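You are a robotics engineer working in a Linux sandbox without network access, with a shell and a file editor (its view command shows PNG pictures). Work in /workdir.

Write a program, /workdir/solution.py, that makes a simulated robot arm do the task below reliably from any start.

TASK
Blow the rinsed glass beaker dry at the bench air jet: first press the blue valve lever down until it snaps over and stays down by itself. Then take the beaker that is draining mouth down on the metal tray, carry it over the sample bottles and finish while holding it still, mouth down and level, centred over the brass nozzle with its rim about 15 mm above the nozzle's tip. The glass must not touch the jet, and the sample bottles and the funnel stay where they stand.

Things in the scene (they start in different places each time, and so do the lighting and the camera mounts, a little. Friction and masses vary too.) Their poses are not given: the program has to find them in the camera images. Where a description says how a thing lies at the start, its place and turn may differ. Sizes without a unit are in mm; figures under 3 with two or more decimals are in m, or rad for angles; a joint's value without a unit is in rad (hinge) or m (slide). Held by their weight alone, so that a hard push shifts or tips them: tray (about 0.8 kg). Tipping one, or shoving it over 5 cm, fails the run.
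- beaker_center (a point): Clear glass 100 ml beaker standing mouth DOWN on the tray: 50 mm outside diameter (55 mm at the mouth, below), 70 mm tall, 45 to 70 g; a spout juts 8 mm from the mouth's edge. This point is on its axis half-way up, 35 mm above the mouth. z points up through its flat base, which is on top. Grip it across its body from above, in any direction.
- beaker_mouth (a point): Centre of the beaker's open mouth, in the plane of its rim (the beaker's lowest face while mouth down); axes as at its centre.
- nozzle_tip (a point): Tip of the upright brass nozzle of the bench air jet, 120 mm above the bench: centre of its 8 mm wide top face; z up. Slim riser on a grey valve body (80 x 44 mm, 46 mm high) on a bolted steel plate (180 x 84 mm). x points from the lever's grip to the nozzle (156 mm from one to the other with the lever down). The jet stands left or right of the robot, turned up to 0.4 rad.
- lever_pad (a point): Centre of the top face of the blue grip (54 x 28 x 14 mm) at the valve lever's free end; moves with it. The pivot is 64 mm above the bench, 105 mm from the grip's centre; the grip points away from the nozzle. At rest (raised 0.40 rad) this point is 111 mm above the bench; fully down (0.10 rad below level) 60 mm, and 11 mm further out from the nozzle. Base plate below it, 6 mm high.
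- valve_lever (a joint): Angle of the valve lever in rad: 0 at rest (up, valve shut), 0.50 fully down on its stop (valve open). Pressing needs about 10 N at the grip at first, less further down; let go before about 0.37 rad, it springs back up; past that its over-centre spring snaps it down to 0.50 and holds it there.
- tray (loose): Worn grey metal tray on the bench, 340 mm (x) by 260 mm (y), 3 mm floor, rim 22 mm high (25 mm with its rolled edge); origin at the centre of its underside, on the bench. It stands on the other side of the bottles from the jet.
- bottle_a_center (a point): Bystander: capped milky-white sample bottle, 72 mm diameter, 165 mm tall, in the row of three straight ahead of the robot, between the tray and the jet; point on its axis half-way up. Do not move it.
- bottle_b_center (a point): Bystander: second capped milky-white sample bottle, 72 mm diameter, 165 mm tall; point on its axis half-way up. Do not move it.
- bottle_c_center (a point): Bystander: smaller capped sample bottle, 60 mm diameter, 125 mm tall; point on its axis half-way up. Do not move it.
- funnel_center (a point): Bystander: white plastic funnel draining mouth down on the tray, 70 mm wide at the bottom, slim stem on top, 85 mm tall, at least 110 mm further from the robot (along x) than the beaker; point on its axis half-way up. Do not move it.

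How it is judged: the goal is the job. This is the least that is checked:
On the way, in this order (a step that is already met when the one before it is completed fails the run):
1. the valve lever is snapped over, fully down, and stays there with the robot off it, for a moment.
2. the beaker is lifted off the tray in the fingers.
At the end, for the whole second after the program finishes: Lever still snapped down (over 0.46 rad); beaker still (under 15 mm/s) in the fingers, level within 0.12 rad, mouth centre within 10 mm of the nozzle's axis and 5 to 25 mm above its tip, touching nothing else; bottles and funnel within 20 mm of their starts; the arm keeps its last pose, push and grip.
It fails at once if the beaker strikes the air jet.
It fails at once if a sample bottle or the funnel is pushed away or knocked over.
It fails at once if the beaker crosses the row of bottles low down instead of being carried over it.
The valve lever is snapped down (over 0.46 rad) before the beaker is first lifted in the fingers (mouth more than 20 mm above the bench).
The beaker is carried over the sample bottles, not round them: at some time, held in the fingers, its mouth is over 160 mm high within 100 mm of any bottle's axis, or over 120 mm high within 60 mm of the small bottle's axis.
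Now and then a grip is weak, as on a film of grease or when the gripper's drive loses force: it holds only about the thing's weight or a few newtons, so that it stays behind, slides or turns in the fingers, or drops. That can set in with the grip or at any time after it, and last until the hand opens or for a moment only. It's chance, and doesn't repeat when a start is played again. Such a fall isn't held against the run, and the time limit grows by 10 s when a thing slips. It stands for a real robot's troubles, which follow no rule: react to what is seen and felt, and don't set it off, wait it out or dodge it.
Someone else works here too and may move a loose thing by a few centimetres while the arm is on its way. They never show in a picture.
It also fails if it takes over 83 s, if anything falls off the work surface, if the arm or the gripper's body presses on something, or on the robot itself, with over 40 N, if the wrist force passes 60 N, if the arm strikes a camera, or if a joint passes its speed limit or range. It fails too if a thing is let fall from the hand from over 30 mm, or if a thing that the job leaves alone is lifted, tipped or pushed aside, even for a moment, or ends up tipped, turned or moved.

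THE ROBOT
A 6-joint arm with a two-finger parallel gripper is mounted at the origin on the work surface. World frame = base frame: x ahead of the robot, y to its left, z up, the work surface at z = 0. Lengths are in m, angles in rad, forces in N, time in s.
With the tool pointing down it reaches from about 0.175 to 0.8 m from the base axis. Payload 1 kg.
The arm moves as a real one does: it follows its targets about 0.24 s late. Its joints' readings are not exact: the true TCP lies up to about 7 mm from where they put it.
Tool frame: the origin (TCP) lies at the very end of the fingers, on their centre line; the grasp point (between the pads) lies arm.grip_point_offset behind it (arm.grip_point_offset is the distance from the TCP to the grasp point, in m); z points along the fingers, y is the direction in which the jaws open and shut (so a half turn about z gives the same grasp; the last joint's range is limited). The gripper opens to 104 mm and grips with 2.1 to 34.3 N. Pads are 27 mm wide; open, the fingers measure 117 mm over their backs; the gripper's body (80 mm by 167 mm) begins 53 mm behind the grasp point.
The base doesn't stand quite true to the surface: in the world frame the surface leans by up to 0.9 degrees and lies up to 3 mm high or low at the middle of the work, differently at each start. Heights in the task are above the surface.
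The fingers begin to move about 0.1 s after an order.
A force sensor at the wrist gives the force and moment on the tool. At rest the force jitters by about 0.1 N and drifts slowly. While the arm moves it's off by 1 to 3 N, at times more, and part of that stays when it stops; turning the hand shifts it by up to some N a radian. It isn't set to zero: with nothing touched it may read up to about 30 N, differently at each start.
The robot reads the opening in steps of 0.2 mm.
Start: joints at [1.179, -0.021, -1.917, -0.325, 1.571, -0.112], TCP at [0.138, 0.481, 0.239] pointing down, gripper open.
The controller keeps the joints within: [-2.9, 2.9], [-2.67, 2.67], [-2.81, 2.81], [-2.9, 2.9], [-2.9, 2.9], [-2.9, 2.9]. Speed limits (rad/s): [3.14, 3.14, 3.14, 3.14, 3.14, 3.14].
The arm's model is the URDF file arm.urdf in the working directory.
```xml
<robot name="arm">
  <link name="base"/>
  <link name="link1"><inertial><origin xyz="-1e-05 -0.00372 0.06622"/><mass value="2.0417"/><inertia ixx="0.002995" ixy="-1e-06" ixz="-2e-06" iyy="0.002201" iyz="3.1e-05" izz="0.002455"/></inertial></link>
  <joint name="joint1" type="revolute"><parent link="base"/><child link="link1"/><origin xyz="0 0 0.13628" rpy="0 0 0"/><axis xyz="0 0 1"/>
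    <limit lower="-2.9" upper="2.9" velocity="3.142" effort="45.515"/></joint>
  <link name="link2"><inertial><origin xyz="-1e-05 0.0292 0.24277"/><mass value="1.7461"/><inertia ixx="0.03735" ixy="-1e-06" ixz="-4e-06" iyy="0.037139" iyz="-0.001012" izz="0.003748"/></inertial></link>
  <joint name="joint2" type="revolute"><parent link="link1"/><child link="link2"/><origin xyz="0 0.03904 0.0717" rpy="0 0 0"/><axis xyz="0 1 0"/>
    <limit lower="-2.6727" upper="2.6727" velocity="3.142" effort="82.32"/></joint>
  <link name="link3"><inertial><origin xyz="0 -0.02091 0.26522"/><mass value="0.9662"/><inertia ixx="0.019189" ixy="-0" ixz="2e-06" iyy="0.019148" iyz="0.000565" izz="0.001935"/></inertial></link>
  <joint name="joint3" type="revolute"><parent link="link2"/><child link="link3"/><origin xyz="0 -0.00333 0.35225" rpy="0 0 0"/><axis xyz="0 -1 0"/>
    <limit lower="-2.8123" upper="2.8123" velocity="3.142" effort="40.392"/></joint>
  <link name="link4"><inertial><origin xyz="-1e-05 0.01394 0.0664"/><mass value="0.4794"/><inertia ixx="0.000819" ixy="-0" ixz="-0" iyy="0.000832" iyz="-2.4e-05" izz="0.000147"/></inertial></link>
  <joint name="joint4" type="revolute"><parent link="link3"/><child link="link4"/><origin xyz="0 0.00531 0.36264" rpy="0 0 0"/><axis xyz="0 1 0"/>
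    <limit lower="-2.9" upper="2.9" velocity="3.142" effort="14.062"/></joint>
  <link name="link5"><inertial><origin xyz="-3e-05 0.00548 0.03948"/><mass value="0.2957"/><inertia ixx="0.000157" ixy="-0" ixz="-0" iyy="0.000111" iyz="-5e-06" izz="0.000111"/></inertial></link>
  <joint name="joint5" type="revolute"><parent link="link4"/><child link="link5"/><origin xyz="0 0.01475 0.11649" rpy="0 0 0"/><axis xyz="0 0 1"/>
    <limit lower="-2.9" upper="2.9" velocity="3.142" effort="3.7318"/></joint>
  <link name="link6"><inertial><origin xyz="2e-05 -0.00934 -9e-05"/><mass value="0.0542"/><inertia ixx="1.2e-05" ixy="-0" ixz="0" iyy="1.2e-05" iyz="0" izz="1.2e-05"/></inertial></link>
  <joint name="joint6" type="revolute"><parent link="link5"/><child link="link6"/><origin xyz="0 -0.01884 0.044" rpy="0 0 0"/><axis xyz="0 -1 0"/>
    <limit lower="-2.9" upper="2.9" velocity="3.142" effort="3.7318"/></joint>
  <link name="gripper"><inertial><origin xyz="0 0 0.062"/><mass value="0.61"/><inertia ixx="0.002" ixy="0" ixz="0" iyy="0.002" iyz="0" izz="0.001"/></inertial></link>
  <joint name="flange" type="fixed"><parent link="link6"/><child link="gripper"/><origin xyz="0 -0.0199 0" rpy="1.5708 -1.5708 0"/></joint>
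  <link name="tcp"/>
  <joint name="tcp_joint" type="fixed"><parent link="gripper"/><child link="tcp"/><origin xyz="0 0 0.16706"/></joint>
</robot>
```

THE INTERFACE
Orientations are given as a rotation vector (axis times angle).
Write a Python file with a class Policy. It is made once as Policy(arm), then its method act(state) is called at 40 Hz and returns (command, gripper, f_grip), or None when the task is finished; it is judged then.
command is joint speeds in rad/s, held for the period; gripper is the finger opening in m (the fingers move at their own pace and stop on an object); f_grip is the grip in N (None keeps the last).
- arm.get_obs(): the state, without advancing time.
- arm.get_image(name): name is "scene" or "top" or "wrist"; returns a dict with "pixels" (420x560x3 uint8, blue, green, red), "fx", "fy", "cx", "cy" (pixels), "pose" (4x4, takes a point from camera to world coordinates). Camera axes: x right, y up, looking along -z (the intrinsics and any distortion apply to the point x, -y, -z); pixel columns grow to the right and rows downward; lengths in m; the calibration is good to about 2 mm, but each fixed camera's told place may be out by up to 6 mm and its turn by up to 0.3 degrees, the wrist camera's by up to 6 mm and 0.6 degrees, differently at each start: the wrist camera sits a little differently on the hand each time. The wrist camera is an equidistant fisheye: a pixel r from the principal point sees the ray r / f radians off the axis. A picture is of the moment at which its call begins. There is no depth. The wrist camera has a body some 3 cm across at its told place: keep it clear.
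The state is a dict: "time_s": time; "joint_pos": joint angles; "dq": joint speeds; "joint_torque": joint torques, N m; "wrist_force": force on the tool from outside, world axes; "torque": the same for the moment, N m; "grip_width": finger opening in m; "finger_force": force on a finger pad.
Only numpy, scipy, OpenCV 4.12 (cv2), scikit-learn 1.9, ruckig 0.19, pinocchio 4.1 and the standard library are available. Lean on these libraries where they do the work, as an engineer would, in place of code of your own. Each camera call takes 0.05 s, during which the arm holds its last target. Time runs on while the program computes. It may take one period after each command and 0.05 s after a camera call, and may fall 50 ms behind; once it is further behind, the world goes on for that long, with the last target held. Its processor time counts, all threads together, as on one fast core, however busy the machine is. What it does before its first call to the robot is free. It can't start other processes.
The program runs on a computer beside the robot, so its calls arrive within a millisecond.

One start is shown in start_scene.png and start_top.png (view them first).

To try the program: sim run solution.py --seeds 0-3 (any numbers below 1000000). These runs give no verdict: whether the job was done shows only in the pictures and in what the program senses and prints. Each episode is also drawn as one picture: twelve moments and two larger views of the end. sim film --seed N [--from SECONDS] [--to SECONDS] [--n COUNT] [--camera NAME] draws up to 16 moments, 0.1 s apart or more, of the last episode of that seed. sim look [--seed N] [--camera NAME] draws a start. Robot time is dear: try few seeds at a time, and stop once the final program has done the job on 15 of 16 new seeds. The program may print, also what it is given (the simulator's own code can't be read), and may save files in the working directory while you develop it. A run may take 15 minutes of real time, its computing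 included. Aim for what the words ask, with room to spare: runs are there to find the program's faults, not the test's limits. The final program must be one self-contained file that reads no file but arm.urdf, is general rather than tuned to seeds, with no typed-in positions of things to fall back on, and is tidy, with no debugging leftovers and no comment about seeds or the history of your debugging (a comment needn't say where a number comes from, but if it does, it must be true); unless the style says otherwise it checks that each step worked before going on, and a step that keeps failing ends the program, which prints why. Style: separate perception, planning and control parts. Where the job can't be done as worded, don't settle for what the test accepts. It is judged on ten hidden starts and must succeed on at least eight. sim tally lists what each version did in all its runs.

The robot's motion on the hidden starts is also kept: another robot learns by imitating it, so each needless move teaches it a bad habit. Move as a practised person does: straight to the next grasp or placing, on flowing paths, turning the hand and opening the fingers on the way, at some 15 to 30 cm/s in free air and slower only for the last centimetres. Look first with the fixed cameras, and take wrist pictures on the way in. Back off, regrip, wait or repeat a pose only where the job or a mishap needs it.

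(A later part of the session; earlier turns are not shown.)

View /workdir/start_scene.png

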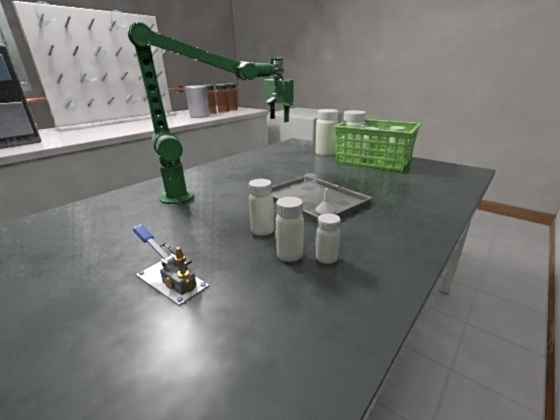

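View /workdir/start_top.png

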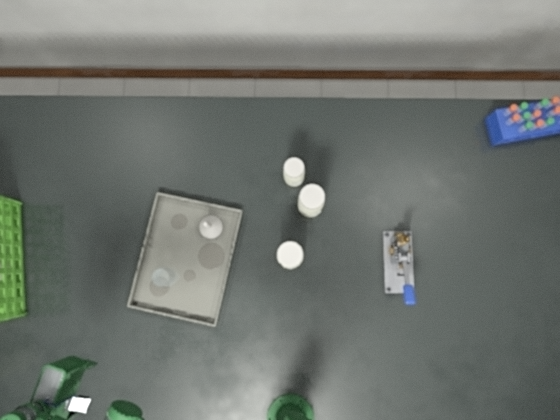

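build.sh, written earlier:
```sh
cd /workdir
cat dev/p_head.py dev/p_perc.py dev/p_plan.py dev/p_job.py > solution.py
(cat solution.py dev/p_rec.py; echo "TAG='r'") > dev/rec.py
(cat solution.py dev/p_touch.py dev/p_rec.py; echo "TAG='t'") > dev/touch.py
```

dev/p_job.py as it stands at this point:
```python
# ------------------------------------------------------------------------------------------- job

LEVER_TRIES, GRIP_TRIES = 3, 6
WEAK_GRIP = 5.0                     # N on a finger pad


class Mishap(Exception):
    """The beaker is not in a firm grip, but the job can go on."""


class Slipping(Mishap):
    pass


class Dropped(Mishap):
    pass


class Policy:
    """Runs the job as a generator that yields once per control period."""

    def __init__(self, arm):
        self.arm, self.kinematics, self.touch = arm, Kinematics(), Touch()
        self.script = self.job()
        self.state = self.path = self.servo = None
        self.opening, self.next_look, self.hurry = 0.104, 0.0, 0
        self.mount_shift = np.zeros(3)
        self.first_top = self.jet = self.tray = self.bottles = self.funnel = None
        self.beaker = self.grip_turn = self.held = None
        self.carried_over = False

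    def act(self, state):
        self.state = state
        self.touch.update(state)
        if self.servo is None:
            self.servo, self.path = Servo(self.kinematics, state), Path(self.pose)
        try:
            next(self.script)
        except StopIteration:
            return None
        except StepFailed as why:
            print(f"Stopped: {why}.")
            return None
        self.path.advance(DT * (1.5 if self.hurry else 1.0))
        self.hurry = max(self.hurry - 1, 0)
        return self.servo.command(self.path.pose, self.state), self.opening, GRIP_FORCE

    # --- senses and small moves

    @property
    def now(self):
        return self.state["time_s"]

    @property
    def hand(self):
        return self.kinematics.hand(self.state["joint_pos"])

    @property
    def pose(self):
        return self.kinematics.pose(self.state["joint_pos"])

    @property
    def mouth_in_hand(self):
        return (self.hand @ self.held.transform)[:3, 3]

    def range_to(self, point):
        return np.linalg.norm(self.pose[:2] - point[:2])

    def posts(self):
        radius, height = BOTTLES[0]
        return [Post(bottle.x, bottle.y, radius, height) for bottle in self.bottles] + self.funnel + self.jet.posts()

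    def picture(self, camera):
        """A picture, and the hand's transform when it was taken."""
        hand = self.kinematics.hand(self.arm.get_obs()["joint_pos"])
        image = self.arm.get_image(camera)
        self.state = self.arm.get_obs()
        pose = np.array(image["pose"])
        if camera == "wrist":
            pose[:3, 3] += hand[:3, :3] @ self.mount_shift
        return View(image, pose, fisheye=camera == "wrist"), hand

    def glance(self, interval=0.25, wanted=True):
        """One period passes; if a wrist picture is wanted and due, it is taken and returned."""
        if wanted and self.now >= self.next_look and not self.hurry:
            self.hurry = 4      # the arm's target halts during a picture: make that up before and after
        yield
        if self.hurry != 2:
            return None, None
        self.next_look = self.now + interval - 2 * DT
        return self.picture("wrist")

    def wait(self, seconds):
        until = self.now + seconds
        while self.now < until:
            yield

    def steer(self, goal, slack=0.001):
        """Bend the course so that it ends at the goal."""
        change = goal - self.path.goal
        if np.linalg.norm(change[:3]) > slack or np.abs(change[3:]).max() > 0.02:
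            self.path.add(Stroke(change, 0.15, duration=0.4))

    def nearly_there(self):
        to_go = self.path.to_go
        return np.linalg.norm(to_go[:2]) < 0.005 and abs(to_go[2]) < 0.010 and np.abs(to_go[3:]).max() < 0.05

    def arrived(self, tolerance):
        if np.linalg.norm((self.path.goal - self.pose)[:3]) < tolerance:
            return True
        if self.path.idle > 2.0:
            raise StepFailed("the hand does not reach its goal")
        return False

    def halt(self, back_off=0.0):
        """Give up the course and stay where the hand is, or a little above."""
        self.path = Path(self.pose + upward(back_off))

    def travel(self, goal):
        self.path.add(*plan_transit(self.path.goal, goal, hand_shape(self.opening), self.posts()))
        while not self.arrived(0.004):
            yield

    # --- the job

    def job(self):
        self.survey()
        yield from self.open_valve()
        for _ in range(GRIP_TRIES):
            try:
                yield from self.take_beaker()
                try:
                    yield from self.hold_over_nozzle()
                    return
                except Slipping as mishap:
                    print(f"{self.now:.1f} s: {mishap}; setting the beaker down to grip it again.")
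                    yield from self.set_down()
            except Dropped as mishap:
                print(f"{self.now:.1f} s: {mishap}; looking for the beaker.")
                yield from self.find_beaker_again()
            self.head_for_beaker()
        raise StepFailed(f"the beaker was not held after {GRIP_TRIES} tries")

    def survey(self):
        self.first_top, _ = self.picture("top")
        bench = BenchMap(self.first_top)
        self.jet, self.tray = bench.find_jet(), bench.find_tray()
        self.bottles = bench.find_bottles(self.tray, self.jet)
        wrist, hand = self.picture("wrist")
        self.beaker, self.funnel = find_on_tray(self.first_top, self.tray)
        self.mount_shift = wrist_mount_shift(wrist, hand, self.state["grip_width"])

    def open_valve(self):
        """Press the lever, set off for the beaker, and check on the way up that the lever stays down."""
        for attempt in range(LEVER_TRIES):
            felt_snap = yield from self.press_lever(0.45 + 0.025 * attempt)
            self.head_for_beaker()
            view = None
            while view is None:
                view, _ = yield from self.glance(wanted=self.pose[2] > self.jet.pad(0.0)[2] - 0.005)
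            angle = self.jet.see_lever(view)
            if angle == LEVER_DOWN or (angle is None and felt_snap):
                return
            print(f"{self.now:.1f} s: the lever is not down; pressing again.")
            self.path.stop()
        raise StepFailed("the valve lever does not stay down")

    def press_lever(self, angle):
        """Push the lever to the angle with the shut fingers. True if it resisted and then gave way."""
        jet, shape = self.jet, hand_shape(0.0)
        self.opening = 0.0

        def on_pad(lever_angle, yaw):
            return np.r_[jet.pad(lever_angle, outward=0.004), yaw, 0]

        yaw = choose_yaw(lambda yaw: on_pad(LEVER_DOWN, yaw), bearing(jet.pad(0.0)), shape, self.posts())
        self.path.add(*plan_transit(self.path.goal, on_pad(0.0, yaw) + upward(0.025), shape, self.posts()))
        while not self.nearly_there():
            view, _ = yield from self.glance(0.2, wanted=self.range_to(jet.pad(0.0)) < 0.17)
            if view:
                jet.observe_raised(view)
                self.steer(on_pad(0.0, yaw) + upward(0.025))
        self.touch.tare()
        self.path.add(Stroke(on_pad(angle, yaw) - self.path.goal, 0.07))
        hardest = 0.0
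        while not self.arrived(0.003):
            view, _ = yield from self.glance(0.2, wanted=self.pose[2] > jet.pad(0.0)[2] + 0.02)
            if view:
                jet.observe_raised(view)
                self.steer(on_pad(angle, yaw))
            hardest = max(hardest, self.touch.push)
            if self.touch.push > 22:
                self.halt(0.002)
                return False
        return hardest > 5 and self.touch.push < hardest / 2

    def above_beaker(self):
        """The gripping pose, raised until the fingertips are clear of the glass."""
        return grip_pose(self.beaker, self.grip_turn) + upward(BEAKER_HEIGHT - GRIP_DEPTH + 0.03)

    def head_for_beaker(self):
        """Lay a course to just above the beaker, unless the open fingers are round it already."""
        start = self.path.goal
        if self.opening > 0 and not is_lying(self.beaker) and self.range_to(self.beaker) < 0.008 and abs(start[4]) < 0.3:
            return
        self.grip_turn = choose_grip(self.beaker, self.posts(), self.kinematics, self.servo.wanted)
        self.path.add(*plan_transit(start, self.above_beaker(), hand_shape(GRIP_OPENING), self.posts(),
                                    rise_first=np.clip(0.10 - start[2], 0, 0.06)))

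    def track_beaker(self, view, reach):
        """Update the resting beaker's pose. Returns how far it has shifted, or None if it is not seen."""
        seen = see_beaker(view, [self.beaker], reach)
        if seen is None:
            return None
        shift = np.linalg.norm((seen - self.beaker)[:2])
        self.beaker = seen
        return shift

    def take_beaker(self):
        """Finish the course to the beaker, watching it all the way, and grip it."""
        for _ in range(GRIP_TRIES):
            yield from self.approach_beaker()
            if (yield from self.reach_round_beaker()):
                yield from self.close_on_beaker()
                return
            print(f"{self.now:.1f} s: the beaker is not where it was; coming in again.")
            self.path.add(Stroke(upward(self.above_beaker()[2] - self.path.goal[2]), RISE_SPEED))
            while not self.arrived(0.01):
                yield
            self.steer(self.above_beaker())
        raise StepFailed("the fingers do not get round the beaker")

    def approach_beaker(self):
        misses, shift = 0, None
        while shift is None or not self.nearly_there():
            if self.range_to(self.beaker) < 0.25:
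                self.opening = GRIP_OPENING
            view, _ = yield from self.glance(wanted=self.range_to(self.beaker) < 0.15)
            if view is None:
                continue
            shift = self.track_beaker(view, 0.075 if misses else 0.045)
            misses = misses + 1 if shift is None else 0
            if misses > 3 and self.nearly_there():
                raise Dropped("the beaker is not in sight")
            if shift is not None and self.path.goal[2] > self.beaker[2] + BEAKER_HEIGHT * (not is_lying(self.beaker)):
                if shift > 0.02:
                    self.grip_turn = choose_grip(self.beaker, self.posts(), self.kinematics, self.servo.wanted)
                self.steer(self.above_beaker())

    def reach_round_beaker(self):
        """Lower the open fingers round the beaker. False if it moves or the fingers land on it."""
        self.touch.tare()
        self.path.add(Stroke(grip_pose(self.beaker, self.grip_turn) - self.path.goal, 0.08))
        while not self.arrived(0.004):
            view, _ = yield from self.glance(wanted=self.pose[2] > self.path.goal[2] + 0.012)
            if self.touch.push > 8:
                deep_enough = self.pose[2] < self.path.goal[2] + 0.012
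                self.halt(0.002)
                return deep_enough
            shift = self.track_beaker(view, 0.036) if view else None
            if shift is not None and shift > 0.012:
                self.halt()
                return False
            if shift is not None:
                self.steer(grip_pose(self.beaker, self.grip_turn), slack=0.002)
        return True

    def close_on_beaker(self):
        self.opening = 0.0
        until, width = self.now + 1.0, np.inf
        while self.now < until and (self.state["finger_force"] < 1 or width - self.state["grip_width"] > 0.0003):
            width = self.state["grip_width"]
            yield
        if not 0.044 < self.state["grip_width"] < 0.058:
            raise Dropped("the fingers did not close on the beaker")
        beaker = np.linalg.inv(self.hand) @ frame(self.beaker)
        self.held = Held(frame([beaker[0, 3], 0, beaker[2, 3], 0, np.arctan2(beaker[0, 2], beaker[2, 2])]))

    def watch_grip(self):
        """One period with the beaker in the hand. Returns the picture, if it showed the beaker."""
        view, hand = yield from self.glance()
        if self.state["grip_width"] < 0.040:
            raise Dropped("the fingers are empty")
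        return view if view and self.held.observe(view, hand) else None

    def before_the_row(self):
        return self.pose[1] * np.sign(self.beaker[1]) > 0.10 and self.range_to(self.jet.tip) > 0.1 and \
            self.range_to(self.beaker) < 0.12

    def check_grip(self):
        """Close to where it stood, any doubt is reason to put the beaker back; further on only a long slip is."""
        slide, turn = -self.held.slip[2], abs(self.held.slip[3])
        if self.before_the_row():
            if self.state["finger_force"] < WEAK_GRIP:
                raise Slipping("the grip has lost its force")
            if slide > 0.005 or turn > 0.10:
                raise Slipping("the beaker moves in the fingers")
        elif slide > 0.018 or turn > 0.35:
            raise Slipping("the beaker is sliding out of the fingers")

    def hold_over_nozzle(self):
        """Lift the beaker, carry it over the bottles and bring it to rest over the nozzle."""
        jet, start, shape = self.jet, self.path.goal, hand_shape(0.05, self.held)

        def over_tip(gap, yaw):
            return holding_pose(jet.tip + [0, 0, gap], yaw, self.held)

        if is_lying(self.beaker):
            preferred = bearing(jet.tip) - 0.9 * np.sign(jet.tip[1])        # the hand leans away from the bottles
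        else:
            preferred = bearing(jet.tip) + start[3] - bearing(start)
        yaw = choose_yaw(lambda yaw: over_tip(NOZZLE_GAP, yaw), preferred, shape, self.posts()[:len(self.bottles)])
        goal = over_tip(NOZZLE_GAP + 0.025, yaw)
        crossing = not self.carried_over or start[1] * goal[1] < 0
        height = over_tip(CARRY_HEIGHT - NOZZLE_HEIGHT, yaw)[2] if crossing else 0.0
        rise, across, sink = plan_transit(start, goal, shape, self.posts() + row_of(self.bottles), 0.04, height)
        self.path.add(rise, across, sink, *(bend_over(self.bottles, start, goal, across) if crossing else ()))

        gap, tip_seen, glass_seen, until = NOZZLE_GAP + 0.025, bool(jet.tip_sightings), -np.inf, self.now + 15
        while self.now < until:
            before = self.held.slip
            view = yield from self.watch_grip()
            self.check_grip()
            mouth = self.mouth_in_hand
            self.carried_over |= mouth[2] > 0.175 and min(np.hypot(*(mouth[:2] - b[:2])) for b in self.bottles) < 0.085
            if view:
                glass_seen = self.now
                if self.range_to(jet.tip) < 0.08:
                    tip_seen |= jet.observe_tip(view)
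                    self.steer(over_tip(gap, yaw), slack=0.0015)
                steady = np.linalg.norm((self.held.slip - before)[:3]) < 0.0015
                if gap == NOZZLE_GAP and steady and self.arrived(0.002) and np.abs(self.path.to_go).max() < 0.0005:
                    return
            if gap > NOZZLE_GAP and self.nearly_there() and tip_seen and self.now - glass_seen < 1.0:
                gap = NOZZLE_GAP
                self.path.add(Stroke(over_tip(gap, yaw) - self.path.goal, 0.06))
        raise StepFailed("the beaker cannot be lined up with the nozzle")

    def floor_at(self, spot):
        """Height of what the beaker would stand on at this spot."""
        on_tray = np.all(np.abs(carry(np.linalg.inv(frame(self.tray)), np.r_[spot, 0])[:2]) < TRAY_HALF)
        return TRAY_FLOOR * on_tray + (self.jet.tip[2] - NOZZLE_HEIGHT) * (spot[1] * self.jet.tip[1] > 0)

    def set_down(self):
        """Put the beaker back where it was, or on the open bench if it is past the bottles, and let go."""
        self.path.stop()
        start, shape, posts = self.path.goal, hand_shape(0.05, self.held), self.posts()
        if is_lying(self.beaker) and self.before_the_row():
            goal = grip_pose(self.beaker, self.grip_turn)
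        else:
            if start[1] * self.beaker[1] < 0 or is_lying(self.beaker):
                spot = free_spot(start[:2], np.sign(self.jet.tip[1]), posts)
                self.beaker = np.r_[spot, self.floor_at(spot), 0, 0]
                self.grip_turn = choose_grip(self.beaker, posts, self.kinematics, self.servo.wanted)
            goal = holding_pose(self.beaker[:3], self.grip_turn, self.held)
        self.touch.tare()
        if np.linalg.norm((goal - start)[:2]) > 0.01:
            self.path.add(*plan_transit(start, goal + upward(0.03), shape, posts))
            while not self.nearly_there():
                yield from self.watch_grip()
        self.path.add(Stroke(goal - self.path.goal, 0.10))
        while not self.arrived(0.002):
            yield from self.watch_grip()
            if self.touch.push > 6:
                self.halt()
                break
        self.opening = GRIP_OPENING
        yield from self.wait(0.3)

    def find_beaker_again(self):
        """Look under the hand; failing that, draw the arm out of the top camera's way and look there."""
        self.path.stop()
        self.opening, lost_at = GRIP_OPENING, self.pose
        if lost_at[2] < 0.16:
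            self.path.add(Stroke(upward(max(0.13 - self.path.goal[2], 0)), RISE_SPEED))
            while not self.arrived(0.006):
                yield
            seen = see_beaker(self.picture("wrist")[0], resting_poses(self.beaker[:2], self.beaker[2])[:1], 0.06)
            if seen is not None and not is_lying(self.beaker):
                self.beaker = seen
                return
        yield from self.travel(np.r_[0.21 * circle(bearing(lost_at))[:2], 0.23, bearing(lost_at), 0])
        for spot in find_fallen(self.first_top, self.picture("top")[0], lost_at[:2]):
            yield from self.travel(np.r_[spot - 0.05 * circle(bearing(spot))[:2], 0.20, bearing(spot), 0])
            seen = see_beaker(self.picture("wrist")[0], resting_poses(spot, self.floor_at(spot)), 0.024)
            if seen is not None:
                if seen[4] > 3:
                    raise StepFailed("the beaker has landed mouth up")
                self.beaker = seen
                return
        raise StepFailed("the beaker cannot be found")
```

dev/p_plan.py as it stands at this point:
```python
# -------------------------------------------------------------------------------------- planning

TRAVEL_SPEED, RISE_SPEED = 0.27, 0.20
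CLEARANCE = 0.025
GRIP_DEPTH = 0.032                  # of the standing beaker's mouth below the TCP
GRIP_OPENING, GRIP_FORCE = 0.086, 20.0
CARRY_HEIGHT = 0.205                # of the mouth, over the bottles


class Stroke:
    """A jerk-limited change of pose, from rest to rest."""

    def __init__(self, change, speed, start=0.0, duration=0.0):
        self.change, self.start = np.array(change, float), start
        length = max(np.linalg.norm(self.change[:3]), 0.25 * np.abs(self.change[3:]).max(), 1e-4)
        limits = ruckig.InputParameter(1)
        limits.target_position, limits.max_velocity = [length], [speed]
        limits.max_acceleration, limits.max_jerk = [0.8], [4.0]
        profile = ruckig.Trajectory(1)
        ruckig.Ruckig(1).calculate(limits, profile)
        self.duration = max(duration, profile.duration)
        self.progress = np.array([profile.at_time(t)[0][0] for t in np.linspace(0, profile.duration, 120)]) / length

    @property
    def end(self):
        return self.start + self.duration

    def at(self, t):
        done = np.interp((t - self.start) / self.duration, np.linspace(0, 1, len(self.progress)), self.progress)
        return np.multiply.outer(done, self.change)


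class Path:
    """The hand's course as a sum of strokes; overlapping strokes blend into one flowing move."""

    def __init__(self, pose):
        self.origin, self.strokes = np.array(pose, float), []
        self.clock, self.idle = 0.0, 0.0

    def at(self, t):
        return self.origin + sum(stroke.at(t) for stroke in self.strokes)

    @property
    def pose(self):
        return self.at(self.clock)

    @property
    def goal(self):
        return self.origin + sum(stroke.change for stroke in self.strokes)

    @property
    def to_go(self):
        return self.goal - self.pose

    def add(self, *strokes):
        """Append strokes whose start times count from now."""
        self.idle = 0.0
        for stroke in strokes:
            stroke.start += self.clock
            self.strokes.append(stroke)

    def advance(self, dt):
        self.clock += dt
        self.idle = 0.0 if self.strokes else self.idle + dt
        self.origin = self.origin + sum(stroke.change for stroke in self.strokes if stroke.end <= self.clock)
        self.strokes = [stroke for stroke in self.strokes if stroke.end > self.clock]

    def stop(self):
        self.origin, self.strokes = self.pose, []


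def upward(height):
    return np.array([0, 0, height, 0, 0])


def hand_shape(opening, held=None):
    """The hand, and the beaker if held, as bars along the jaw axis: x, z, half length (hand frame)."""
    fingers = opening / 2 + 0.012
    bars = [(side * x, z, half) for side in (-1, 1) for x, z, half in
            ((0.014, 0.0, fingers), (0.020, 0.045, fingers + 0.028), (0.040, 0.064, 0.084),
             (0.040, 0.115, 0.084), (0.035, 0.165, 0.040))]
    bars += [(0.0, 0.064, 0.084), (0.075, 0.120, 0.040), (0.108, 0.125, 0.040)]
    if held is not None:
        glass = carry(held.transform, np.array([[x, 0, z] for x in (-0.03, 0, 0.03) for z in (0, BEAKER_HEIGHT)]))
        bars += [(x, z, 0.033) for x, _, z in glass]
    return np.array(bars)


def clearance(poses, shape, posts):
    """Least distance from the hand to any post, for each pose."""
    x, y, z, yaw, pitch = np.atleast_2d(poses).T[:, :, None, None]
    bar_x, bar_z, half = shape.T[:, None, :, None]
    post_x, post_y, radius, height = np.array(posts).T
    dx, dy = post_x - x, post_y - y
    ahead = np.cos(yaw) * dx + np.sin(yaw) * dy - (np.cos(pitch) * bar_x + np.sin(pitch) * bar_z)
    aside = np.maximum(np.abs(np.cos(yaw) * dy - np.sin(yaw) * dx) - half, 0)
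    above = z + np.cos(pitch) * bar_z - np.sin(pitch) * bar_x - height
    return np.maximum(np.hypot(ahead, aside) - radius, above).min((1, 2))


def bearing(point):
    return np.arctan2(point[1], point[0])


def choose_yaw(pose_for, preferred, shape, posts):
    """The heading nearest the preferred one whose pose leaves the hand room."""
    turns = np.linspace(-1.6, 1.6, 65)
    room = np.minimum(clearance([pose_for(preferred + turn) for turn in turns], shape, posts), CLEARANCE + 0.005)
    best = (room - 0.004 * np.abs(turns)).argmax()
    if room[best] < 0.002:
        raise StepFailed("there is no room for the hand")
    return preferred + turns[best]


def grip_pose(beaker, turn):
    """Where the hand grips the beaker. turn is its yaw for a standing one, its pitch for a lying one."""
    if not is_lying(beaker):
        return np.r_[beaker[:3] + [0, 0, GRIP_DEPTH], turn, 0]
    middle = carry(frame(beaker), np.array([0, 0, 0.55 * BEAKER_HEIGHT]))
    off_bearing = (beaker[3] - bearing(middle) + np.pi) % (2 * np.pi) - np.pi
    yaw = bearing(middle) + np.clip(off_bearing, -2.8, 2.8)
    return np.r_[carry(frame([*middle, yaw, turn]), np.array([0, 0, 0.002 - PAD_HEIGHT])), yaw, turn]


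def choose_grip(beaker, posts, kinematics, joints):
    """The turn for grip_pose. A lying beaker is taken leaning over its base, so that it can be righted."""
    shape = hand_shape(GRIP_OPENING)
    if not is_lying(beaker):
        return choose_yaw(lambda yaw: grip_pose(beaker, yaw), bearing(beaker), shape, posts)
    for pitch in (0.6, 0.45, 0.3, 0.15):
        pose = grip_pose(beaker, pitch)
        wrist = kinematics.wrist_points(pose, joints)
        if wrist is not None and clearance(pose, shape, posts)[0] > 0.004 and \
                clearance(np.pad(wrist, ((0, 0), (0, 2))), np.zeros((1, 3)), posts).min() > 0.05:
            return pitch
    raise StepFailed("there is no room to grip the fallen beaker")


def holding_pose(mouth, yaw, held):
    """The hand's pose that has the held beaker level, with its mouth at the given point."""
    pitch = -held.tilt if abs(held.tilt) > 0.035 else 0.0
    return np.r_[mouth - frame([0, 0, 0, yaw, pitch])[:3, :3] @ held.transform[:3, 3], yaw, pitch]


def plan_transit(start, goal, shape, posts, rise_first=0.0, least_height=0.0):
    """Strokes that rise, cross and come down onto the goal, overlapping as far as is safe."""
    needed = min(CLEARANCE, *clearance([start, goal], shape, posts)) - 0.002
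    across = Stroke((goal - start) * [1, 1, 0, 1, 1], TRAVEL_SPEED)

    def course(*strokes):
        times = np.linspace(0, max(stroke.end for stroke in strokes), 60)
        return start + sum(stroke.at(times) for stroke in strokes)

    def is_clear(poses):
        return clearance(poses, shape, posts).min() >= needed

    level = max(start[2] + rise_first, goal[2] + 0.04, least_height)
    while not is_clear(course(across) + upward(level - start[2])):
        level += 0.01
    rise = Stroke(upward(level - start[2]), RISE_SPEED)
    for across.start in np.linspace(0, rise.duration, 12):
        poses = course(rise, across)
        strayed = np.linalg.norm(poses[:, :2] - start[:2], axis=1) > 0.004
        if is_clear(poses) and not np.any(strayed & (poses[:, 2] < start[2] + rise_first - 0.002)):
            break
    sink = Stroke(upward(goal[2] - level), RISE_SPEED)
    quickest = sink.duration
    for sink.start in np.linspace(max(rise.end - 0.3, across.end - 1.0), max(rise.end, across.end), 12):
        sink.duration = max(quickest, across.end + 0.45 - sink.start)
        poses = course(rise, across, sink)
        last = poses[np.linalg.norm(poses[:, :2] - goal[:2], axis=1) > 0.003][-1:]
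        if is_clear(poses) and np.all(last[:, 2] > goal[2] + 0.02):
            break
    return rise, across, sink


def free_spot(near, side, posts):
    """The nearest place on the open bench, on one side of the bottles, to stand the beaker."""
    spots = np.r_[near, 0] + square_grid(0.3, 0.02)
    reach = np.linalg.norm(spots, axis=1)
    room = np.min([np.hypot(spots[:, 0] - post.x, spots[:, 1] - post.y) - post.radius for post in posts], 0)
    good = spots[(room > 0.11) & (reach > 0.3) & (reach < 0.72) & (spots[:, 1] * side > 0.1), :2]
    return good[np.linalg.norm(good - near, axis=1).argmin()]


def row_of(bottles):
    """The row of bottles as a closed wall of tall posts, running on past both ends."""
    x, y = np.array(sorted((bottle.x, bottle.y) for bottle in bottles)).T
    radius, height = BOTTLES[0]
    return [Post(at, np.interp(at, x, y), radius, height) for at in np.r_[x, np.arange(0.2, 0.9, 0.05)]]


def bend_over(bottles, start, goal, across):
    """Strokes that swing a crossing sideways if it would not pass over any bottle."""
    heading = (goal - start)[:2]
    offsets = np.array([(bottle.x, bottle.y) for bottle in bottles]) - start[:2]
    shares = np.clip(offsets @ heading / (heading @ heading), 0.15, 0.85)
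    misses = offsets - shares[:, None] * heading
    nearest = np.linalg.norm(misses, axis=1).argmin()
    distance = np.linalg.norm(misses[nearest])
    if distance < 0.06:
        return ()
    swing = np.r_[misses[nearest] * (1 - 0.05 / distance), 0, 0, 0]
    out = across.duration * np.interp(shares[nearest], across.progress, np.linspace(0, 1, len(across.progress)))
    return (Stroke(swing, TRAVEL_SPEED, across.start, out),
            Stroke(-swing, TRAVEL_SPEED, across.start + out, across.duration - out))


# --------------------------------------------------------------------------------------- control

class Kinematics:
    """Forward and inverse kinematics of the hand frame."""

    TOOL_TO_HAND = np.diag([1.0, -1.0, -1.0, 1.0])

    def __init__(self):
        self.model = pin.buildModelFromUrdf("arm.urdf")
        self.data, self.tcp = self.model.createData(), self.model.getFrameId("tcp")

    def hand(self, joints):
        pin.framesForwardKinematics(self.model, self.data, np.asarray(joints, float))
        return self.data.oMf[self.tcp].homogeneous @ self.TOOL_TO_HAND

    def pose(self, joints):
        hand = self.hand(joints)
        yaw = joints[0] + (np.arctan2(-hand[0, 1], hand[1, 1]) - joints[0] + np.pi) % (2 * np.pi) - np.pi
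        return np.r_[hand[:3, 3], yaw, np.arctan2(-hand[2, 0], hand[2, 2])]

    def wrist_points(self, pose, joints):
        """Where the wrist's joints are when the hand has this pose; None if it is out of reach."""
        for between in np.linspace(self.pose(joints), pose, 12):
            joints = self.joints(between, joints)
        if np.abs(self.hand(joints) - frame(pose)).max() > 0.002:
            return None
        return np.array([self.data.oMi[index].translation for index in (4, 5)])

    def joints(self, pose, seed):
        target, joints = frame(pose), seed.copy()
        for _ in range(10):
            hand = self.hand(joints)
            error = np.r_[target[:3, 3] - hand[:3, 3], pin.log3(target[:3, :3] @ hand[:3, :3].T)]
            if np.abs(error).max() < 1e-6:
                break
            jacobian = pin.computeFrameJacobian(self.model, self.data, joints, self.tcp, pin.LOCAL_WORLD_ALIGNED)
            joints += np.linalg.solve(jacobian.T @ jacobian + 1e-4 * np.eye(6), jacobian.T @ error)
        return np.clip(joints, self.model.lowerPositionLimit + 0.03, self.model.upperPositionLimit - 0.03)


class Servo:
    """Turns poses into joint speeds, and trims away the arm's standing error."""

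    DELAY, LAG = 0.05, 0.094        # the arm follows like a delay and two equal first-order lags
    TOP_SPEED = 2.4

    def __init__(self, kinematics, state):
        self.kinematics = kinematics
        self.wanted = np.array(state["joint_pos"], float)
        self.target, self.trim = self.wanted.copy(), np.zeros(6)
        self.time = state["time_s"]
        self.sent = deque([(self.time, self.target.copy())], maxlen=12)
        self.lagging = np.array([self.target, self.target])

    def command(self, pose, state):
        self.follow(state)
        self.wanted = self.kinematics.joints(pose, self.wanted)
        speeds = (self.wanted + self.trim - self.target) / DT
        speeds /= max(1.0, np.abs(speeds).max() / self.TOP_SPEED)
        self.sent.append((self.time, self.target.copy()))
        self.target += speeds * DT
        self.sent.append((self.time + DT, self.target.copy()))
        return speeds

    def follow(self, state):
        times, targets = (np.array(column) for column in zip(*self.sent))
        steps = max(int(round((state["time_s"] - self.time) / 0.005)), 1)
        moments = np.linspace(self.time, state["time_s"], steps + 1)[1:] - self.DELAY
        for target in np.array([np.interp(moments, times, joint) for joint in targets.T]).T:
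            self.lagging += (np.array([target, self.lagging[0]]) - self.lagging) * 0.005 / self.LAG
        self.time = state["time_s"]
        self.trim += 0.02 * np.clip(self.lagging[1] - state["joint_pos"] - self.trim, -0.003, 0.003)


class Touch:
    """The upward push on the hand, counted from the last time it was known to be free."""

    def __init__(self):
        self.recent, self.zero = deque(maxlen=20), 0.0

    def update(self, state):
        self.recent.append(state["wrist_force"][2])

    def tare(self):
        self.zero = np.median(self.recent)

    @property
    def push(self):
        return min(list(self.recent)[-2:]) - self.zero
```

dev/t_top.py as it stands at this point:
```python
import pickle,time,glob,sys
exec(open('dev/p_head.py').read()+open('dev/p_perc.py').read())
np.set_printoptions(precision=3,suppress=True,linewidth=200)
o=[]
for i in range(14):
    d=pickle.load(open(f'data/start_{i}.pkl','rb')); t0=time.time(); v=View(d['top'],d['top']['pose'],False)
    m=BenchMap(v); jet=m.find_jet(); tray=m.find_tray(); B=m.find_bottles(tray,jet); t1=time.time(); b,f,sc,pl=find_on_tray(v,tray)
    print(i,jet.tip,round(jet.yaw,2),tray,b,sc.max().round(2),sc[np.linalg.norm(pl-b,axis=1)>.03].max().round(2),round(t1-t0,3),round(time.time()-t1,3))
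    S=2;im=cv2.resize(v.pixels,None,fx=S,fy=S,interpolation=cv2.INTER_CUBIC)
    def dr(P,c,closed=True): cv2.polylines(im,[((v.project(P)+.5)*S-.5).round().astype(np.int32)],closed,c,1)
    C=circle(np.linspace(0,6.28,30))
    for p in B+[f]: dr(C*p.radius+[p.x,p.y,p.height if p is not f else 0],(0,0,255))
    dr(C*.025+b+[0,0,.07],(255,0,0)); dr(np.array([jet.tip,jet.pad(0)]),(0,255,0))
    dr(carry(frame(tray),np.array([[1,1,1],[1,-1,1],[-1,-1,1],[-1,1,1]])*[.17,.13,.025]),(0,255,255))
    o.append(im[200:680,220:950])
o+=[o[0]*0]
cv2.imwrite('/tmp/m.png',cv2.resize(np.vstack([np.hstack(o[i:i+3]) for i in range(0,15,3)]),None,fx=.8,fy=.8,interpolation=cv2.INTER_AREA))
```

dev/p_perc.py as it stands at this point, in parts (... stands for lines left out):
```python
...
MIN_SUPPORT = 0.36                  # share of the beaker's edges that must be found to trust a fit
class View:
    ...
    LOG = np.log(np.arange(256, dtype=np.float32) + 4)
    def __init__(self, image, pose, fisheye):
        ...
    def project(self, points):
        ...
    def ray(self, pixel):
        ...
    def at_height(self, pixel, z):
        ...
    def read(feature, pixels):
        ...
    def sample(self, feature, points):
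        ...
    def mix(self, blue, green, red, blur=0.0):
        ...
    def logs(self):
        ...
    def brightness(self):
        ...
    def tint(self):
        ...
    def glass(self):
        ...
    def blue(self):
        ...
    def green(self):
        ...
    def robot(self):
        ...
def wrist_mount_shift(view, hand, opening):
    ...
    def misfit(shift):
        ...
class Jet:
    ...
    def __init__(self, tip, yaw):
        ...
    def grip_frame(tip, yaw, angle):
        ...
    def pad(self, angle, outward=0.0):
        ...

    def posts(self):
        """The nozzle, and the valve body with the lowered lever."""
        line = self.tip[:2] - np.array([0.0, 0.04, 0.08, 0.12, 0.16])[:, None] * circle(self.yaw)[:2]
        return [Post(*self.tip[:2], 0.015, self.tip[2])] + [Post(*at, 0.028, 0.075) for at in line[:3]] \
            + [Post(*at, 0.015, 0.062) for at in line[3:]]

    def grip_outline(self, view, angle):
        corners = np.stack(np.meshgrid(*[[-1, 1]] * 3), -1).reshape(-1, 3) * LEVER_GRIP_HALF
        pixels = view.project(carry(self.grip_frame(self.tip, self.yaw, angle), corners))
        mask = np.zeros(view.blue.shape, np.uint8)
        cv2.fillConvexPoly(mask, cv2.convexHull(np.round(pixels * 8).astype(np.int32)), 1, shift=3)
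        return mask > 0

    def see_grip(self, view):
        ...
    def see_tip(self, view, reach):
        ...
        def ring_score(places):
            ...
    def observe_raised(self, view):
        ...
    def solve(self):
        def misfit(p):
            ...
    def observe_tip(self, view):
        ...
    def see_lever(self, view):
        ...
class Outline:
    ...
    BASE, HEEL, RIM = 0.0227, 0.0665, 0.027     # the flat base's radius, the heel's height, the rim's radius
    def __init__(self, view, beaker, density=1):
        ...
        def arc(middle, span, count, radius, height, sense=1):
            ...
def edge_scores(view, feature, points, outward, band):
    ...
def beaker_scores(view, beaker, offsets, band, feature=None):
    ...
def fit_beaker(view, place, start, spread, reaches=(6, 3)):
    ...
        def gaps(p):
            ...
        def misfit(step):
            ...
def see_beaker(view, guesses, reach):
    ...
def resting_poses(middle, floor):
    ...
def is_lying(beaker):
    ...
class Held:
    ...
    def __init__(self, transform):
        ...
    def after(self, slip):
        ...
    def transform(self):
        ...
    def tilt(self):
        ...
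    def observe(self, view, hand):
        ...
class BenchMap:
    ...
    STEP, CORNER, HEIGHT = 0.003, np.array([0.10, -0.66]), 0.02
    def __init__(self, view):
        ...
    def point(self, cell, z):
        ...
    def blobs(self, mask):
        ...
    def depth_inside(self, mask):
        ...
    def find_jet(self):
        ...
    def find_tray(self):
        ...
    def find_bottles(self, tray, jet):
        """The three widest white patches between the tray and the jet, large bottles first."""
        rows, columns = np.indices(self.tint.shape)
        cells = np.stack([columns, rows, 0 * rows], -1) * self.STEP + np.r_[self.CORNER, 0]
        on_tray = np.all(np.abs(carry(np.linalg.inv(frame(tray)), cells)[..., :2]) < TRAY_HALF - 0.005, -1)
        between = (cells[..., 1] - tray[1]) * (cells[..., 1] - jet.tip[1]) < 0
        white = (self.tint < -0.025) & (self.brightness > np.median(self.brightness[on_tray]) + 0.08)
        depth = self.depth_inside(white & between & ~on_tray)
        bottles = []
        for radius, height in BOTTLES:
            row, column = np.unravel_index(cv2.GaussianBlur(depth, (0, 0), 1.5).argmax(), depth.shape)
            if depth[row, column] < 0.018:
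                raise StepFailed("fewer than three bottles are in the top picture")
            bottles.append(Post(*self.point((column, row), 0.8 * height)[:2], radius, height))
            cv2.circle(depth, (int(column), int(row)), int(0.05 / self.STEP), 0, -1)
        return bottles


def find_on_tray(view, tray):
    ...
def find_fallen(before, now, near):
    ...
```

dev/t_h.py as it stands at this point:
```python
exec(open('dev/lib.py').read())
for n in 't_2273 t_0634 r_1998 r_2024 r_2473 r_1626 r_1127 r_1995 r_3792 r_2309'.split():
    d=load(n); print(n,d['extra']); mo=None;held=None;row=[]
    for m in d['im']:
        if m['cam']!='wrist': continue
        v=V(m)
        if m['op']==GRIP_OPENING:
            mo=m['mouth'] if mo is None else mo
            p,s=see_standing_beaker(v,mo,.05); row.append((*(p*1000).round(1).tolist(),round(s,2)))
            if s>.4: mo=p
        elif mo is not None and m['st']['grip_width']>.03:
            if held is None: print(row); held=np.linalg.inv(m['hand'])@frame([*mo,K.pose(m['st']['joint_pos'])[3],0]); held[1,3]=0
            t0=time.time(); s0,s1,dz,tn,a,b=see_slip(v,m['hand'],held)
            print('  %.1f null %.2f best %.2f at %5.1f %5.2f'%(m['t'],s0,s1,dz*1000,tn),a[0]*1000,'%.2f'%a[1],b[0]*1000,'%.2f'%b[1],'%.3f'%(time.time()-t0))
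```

```bash
cd /workdir; python - <<'E'
s=open('dev/p_job.py').read()
a=s.index('    def before_the_row'); b=s.index('    def check_grip')
s=s[:a]+'''    def just_lifted(self):
        return self.range_to(self.beaker) < min(0.12, self.range_to(self.jet.tip))

'''+s[b:]
s=s.replace('before_the_row','just_lifted')
s=s.replace('''        self.touch.tare()
        if np.linalg.norm((goal - start)[:2]) > 0.01:''','''        if np.linalg.norm((goal - start)[:2]) > 0.01:''').replace('''        self.path.add(Stroke(goal - self.path.goal, 0.10))''','''        self.touch.tare()
        self.path.add(Stroke(goal - self.path.goal, 0.10))''')
s=s.replace("hand_shape(self.opening), self.posts()))","hand_shape(self.opening), self.posts(), sink_last=0.0))")
s=s.replace("row_of(self.bottles), 0.04, height)","row_of(self.bottles),\n                                          rise_first=0.04, least_height=height)")
open('dev/p_job.py','w').write(s)
s=open('dev/p_plan.py').read()
s=s.replace("rise_first=0.0, least_height=0.0):","rise_first=0.0, sink_last=0.02, least_height=0.0):").replace("goal[2] + 0.04, least_height","goal[2] + 2 * sink_last, least_height").replace("last[:, 2] > goal[2] + 0.02","last[:, 2] > goal[2] + sink_last - 0.001")
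s=s.replace('''overlapping as far as is safe."""''','''overlapping as far as is safe.

    The first rise_first and the last sink_last of the way are vertical.
    """''')
open('dev/p_plan.py','w').write(s)
E
sh dev/build.sh; sim run dev/rec.py --seeds 12-17
```

```text
seed 12: ran (1.5 s)
  peaks (forces smoothed over 0.04 s; joint_speed as a share of its limit): {'wrist_N': 0.01, 'joint_speed': 0.0}
  printed:
    Stopped: there is no room for the hand.
    saved r_2513 end 0.0
seed 13: ran (1.57 s, 0.07 s of it while the program computed)
  peaks (forces smoothed over 0.04 s; joint_speed as a share of its limit): {'wrist_N': 0.03, 'joint_speed': 0.0}
  printed:
    Stopped: there is no room for the hand.
    saved r_3919 end 0.0
seed 14: ran (1.5 s)
  peaks (forces smoothed over 0.04 s; joint_speed as a share of its limit): {'wrist_N': 0.01, 'joint_speed': 0.0}
  printed:
    Stopped: there is no room for the hand.
    saved r_1750 end 0.0
seed 15: ran (1.5 s)
  peaks (forces smoothed over 0.04 s; joint_speed as a share of its limit): {'wrist_N': 0.01, 'joint_speed': 0.0}
  printed:
    Stopped: there is no room for the hand.
    saved r_1108 end 0.0
seed 16: ran (1.5 s)
  peaks (forces smoothed over 0.04 s; joint_speed as a share of its limit): {'wrist_N': 0.01, 'joint_speed': 0.0}
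  printed:
    Stopped: there is no room for the hand.
    saved r_1665 end 0.0
seed 17: ran (1.5 s)
  peaks (forces smoothed over 0.04 s; joint_speed as a share of its limit): {'wrist_N': 0.01, 'joint_speed': 0.0}
  printed:
    Stopped: there is no room for the hand.
    saved r_2384 end 0.0
6 run
```

```bash
cd /workdir; python - <<'E'
s=open('dev/p_plan.py').read()
s=s.replace('"""Least distance from the hand to any post, for each pose."""','"""Distance from the hand to the posts: one row per pose, one column per post."""').replace("- radius, above).min((1, 2))","- radius, above).min(1)")
s=s.replace("room = np.minimum(clearance([pose_for(preferred + turn) for turn in turns], shape, posts), CLEARANCE + 0.005)","room = np.minimum(clearance([pose_for(preferred + turn) for turn in turns], shape, posts).min(1), CLEARANCE)")
s=s.replace("clearance(pose, shape, posts)[0] > 0.004","clearance(pose, shape, posts).min() > 0.004")
s=s.replace("needed = min(CLEARANCE, *clearance([start, goal], shape, posts)) - 0.002","needed = np.minimum(CLEARANCE, clearance([start, goal], shape, posts).min(0) - 0.002)")
s=s.replace("return clearance(poses, shape, posts).min() >= needed","return np.all(clearance(poses, shape, posts) >= needed)")
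s=s.replace("CLEARANCE = 0.025","CLEARANCE = 0.030")
open('dev/p_plan.py','w').write(s)
s=open('dev/p_perc.py').read()
a=s.index("    def posts(self):"); b=s.index("    def grip_outline")
s=s[:a]+'''    def nozzle_post(self):
        return Post(*self.tip[:2], 0.015, self.tip[2])

    def valve_posts(self):
        """The valve body and the lowered lever."""
        line = self.tip[:2] - np.array([0.0, 0.04, 0.08, 0.12, 0.16])[:, None] * circle(self.yaw)[:2]
        return [Post(*at, 0.028, 0.075) for at in line[:3]] + [Post(*at, 0.015, 0.062) for at in line[3:]]

'''+s[b:]
open('dev/p_perc.py','w').write(s)
s=open('dev/p_job.py').read()
a=s.index("    def posts(self):"); b=s.index("    def picture(")
s=s[:a]+'''    def posts(self, valve=False):
        """What the hand must keep clear of; the valve is left out where the hand has to touch it."""
        return self.bottles + self.funnel + [self.jet.nozzle_post()] + self.jet.valve_posts() * valve

'''+s[b:]
s=s.replace("choose_grip(self.beaker, self.posts(),","choose_grip(self.beaker, self.posts(valve=True),")
s=s.replace("self.posts()[:len(self.bottles)]","self.bottles").replace("self.posts() + row_of","self.posts(valve=True) + row_of").replace("hand_shape(0.05, self.held), self.posts()","hand_shape(0.05, self.held), self.posts(valve=True)")
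open('dev/p_job.py','w').write(s)
s=open('dev/p_perc.py').read()
s=s.replace('"""The three widest white patches between the tray and the jet, large bottles first."""','"""The three widest white patches between the tray and the jet, each taken for a large bottle."""')
s=s.replace("for radius, height in BOTTLES:","for _ in range(3):").replace("0.8 * height)[:2], radius, height))","0.75 * BOTTLE_HEIGHT)[:2], BOTTLE_RADIUS, BOTTLE_HEIGHT))")
open('dev/p_perc.py','w').write(s)
s=open('dev/p_head.py').read()
import re
s=re.sub(r"BOTTLES = .*","BOTTLE_RADIUS, BOTTLE_HEIGHT = 0.036, 0.165",s)
open('dev/p_head.py','w').write(s)
s=open('dev/p_plan.py').read()
s=s.replace("    radius, height = BOTTLES[0]\n","").replace("np.interp(at, x, y), radius, height)","np.interp(at, x, y), BOTTLE_RADIUS, BOTTLE_HEIGHT)")
open('dev/p_plan.py','w').write(s)
E
sh dev/build.sh; cat > dev/t_plan.py <<'E'
exec(open('dev/lib.py').read())
np.set_printoptions(precision=2)
T=[pickle.load(open(f,'rb'))['top'] for f in sorted(glob.glob('data/start_*'))]; T=[View(t,t['pose'],False) for t in T]
T+=[V(load(n)['im'][0]) for n in 'r_1750 r_1108 r_1665 r_2384'.split()]
for v in T:
    m=BenchMap(v); jet=m.find_jet(); tray=m.find_tray(); B=m.find_bottles(tray,jet); b,F=find_on_tray(v,tray); P=B+F+[jet.nozzle_post()]
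    s0=np.array([.138,.481,.239,1.29,0]); sh=hand_shape(0); op=lambda a,y:np.r_[jet.pad(a,.004),y,0]
    y=choose_yaw(lambda y:op(.5,y),bearing(jet.pad(0)),sh,P); out=['lever dyaw %.2f cl %.0f'%(y-bearing(jet.pad(0)),1000*clearance(op(.5,y),sh,P).min())]
    def rep(st,S,sh,P):
        t=np.linspace(0,max(s.end for s in S),300); C=st+sum(s.at(t) for s in S); q=np.array([1.179,-0.021,-1.917,-0.325,1.571,-0.112]); Q=[]
        for c in list(np.linspace(s0,C[0],10))+list(C): q=K.joints(c,q); Q.append(q)
        out.append('| T %.1f top %.0f cl %.0f dq %.1f near %.0f'%(t[-1],C[:,2].max()*1000,clearance(C,sh,P).min()*1000,np.abs(np.diff(Q[10:],axis=0)).max()/t[1],1000*min(np.hypot(C[:,0]-p.x,C[:,1]-p.y).min() for p in B)))
    t0=time.time(); rep(s0,plan_transit(s0,op(0,y)+upward(.025),sh,P),sh,P)
    g=choose_grip(b,P,K,None); sh=hand_shape(GRIP_OPENING); G=grip_pose(b,g); out.append('grip dyaw %.2f cl %.0f'%(g-bearing(b),1000*clearance(G,sh,P).min()))
    rep(op(.45,y),plan_transit(op(.45,y),G+upward(.068),sh,P,rise_first=.035),sh,P)
    h=Held(frame([0,0,-.032,0,0])); sh=hand_shape(.05,h); goal=holding_pose(jet.tip+[0,0,.04],bearing(jet.tip),h)
    t0=time.time();S=plan_transit(G,goal,sh,P+jet.valve_posts()+row_of(B),rise_first=.04,least_height=.237); dt=time.time()-t0; rep(G,S+bend_over(B,G,goal,S[1]),sh,P)
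    print(*out,'%.3f'%dt)
E
OMP_NUM_THREADS=1 python dev/t_plan.py
```

```text
lever dyaw 0.00 cl 37 | T 3.7 top 239 cl 43 dq 0.7 near 9 grip dyaw 0.00 cl 33 | T 2.7 top 203 cl 32 dq 0.6 near 33 | T 3.0 top 237 cl 31 dq 0.7 near 9 0.007
lever dyaw 0.00 cl 60 | T 2.1 top 239 cl 82 dq 0.6 near 299 grip dyaw 0.00 cl 84 | T 3.3 top 203 cl 36 dq 0.8 near 4 | T 3.5 top 237 cl 37 dq 0.6 near 38 0.005
lever dyaw 0.00 cl 62 | T 2.4 top 239 cl 85 dq 0.6 near 228 grip dyaw 0.00 cl 54 | T 3.2 top 203 cl 35 dq 0.7 near 49 | T 3.2 top 237 cl 33 dq 0.5 near 11 0.005
lever dyaw 0.00 cl 53 | T 1.9 top 239 cl 82 dq 0.5 near 370 grip dyaw 0.00 cl 37 | T 4.2 top 203 cl 38 dq 0.7 near 21 | T 4.0 top 237 cl 37 dq 0.7 near 42 0.004
lever dyaw 0.00 cl 64 | T 4.1 top 239 cl 74 dq 0.9 near 59 grip dyaw -0.60 cl 30 | T 3.2 top 203 cl 38 dq 0.6 near 66 | T 3.4 top 237 cl 23 dq 0.6 near 6 0.006
lever dyaw 0.00 cl 63 | T 2.6 top 239 cl 79 dq 0.6 near 208 grip dyaw 0.00 cl 56 | T 3.4 top 203 cl 31 dq 0.7 near 2 | T 3.4 top 237 cl 31 dq 0.6 near 28 0.008
lever dyaw 0.00 cl 65 | T 2.7 top 239 cl 69 dq 0.6 near 196 grip dyaw 0.00 cl 56 | T 3.2 top 203 cl 33 dq 0.6 near 21 | T 3.2 top 237 cl 31 dq 0.5 near 6 0.010
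lever dyaw 0.00 cl 61 | T 4.0 top 239 cl 64 dq 0.8 near 50 grip dyaw 0.00 cl 75 | T 3.2 top 203 cl 35 dq 0.6 near 11 | T 3.3 top 237 cl 32 dq 0.7 near 45 0.006
lever dyaw 0.00 cl 65 | T 3.8 top 239 cl 78 dq 0.8 near 132 grip dyaw 0.00 cl 75 | T 3.1 top 203 cl 33 dq 0.7 near 7 | T 3.3 top 237 cl 35 dq 0.5 near 20 0.005
lever dyaw 0.00 cl 60 | T 2.6 top 239 cl 82 dq 0.6 near 262 grip dyaw 0.00 cl 48 | T 3.3 top 203 cl 38 dq 0.5 near 29 | T 3.4 top 237 cl 32 dq 0.5 near 43 0.005
lever dyaw -0.75 cl 30 | T 3.5 top 239 cl 37 dq 0.9 near 41 grip dyaw 0.00 cl 75 | T 3.3 top 203 cl 30 dq 0.8 near 11 | T 2.9 top 237 cl 34 dq 0.6 near 41 0.006
lever dyaw -0.15 cl 32 | T 3.5 top 239 cl 37 dq 0.9 near 124 grip dyaw 0.00 cl 30 | T 3.1 top 203 cl 29 dq 0.8 near 19 | T 3.1 top 237 cl 30 dq 0.5 near 21 0.006
lever dyaw 0.00 cl 39 | T 3.7 top 239 cl 44 dq 0.8 near 38 grip dyaw 0.00 cl 75 | T 3.2 top 203 cl 34 dq 0.6 near 34 | T 3.1 top 237 cl 36 dq 0.6 near 5 0.007
lever dyaw 0.00 cl 30 | T 3.6 top 239 cl 37 dq 0.9 near 72 grip dyaw 0.00 cl 81 | T 3.4 top 203 cl 29 dq 0.8 near 30 | T 2.8 top 237 cl 30 dq 0.6 near 3 0.007
lever dyaw 0.00 cl 55 | T 4.2 top 239 cl 82 dq 1.0 near 148 grip dyaw 0.00 cl 56 | T 3.6 top 203 cl 35 dq 0.6 near 24 | T 3.7 top 237 cl 37 dq 0.5 near 37 0.008
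lever dyaw 0.00 cl 56 | T 4.2 top 239 cl 82 dq 1.0 near 143 grip dyaw 0.00 cl 115 | T 3.4 top 203 cl 36 dq 0.8 near 58 | T 3.5 top 237 cl 34 dq 0.7 near 13 0.005
lever dyaw 0.95 cl 30 | T 2.7 top 239 cl 37 dq 0.7 near 121 grip dyaw 0.00 cl 40 | T 2.8 top 203 cl 26 dq 0.8 near 42 | T 2.8 top 237 cl 31 dq 0.6 near 50 0.008
lever dyaw 0.00 cl 61 | T 4.2 top 239 cl 74 dq 0.9 near 116 grip dyaw 0.00 cl 56 | T 3.6 top 203 cl 38 dq 0.7 near 11 | T 3.7 top 237 cl 38 dq 0.6 near 7 0.005
```

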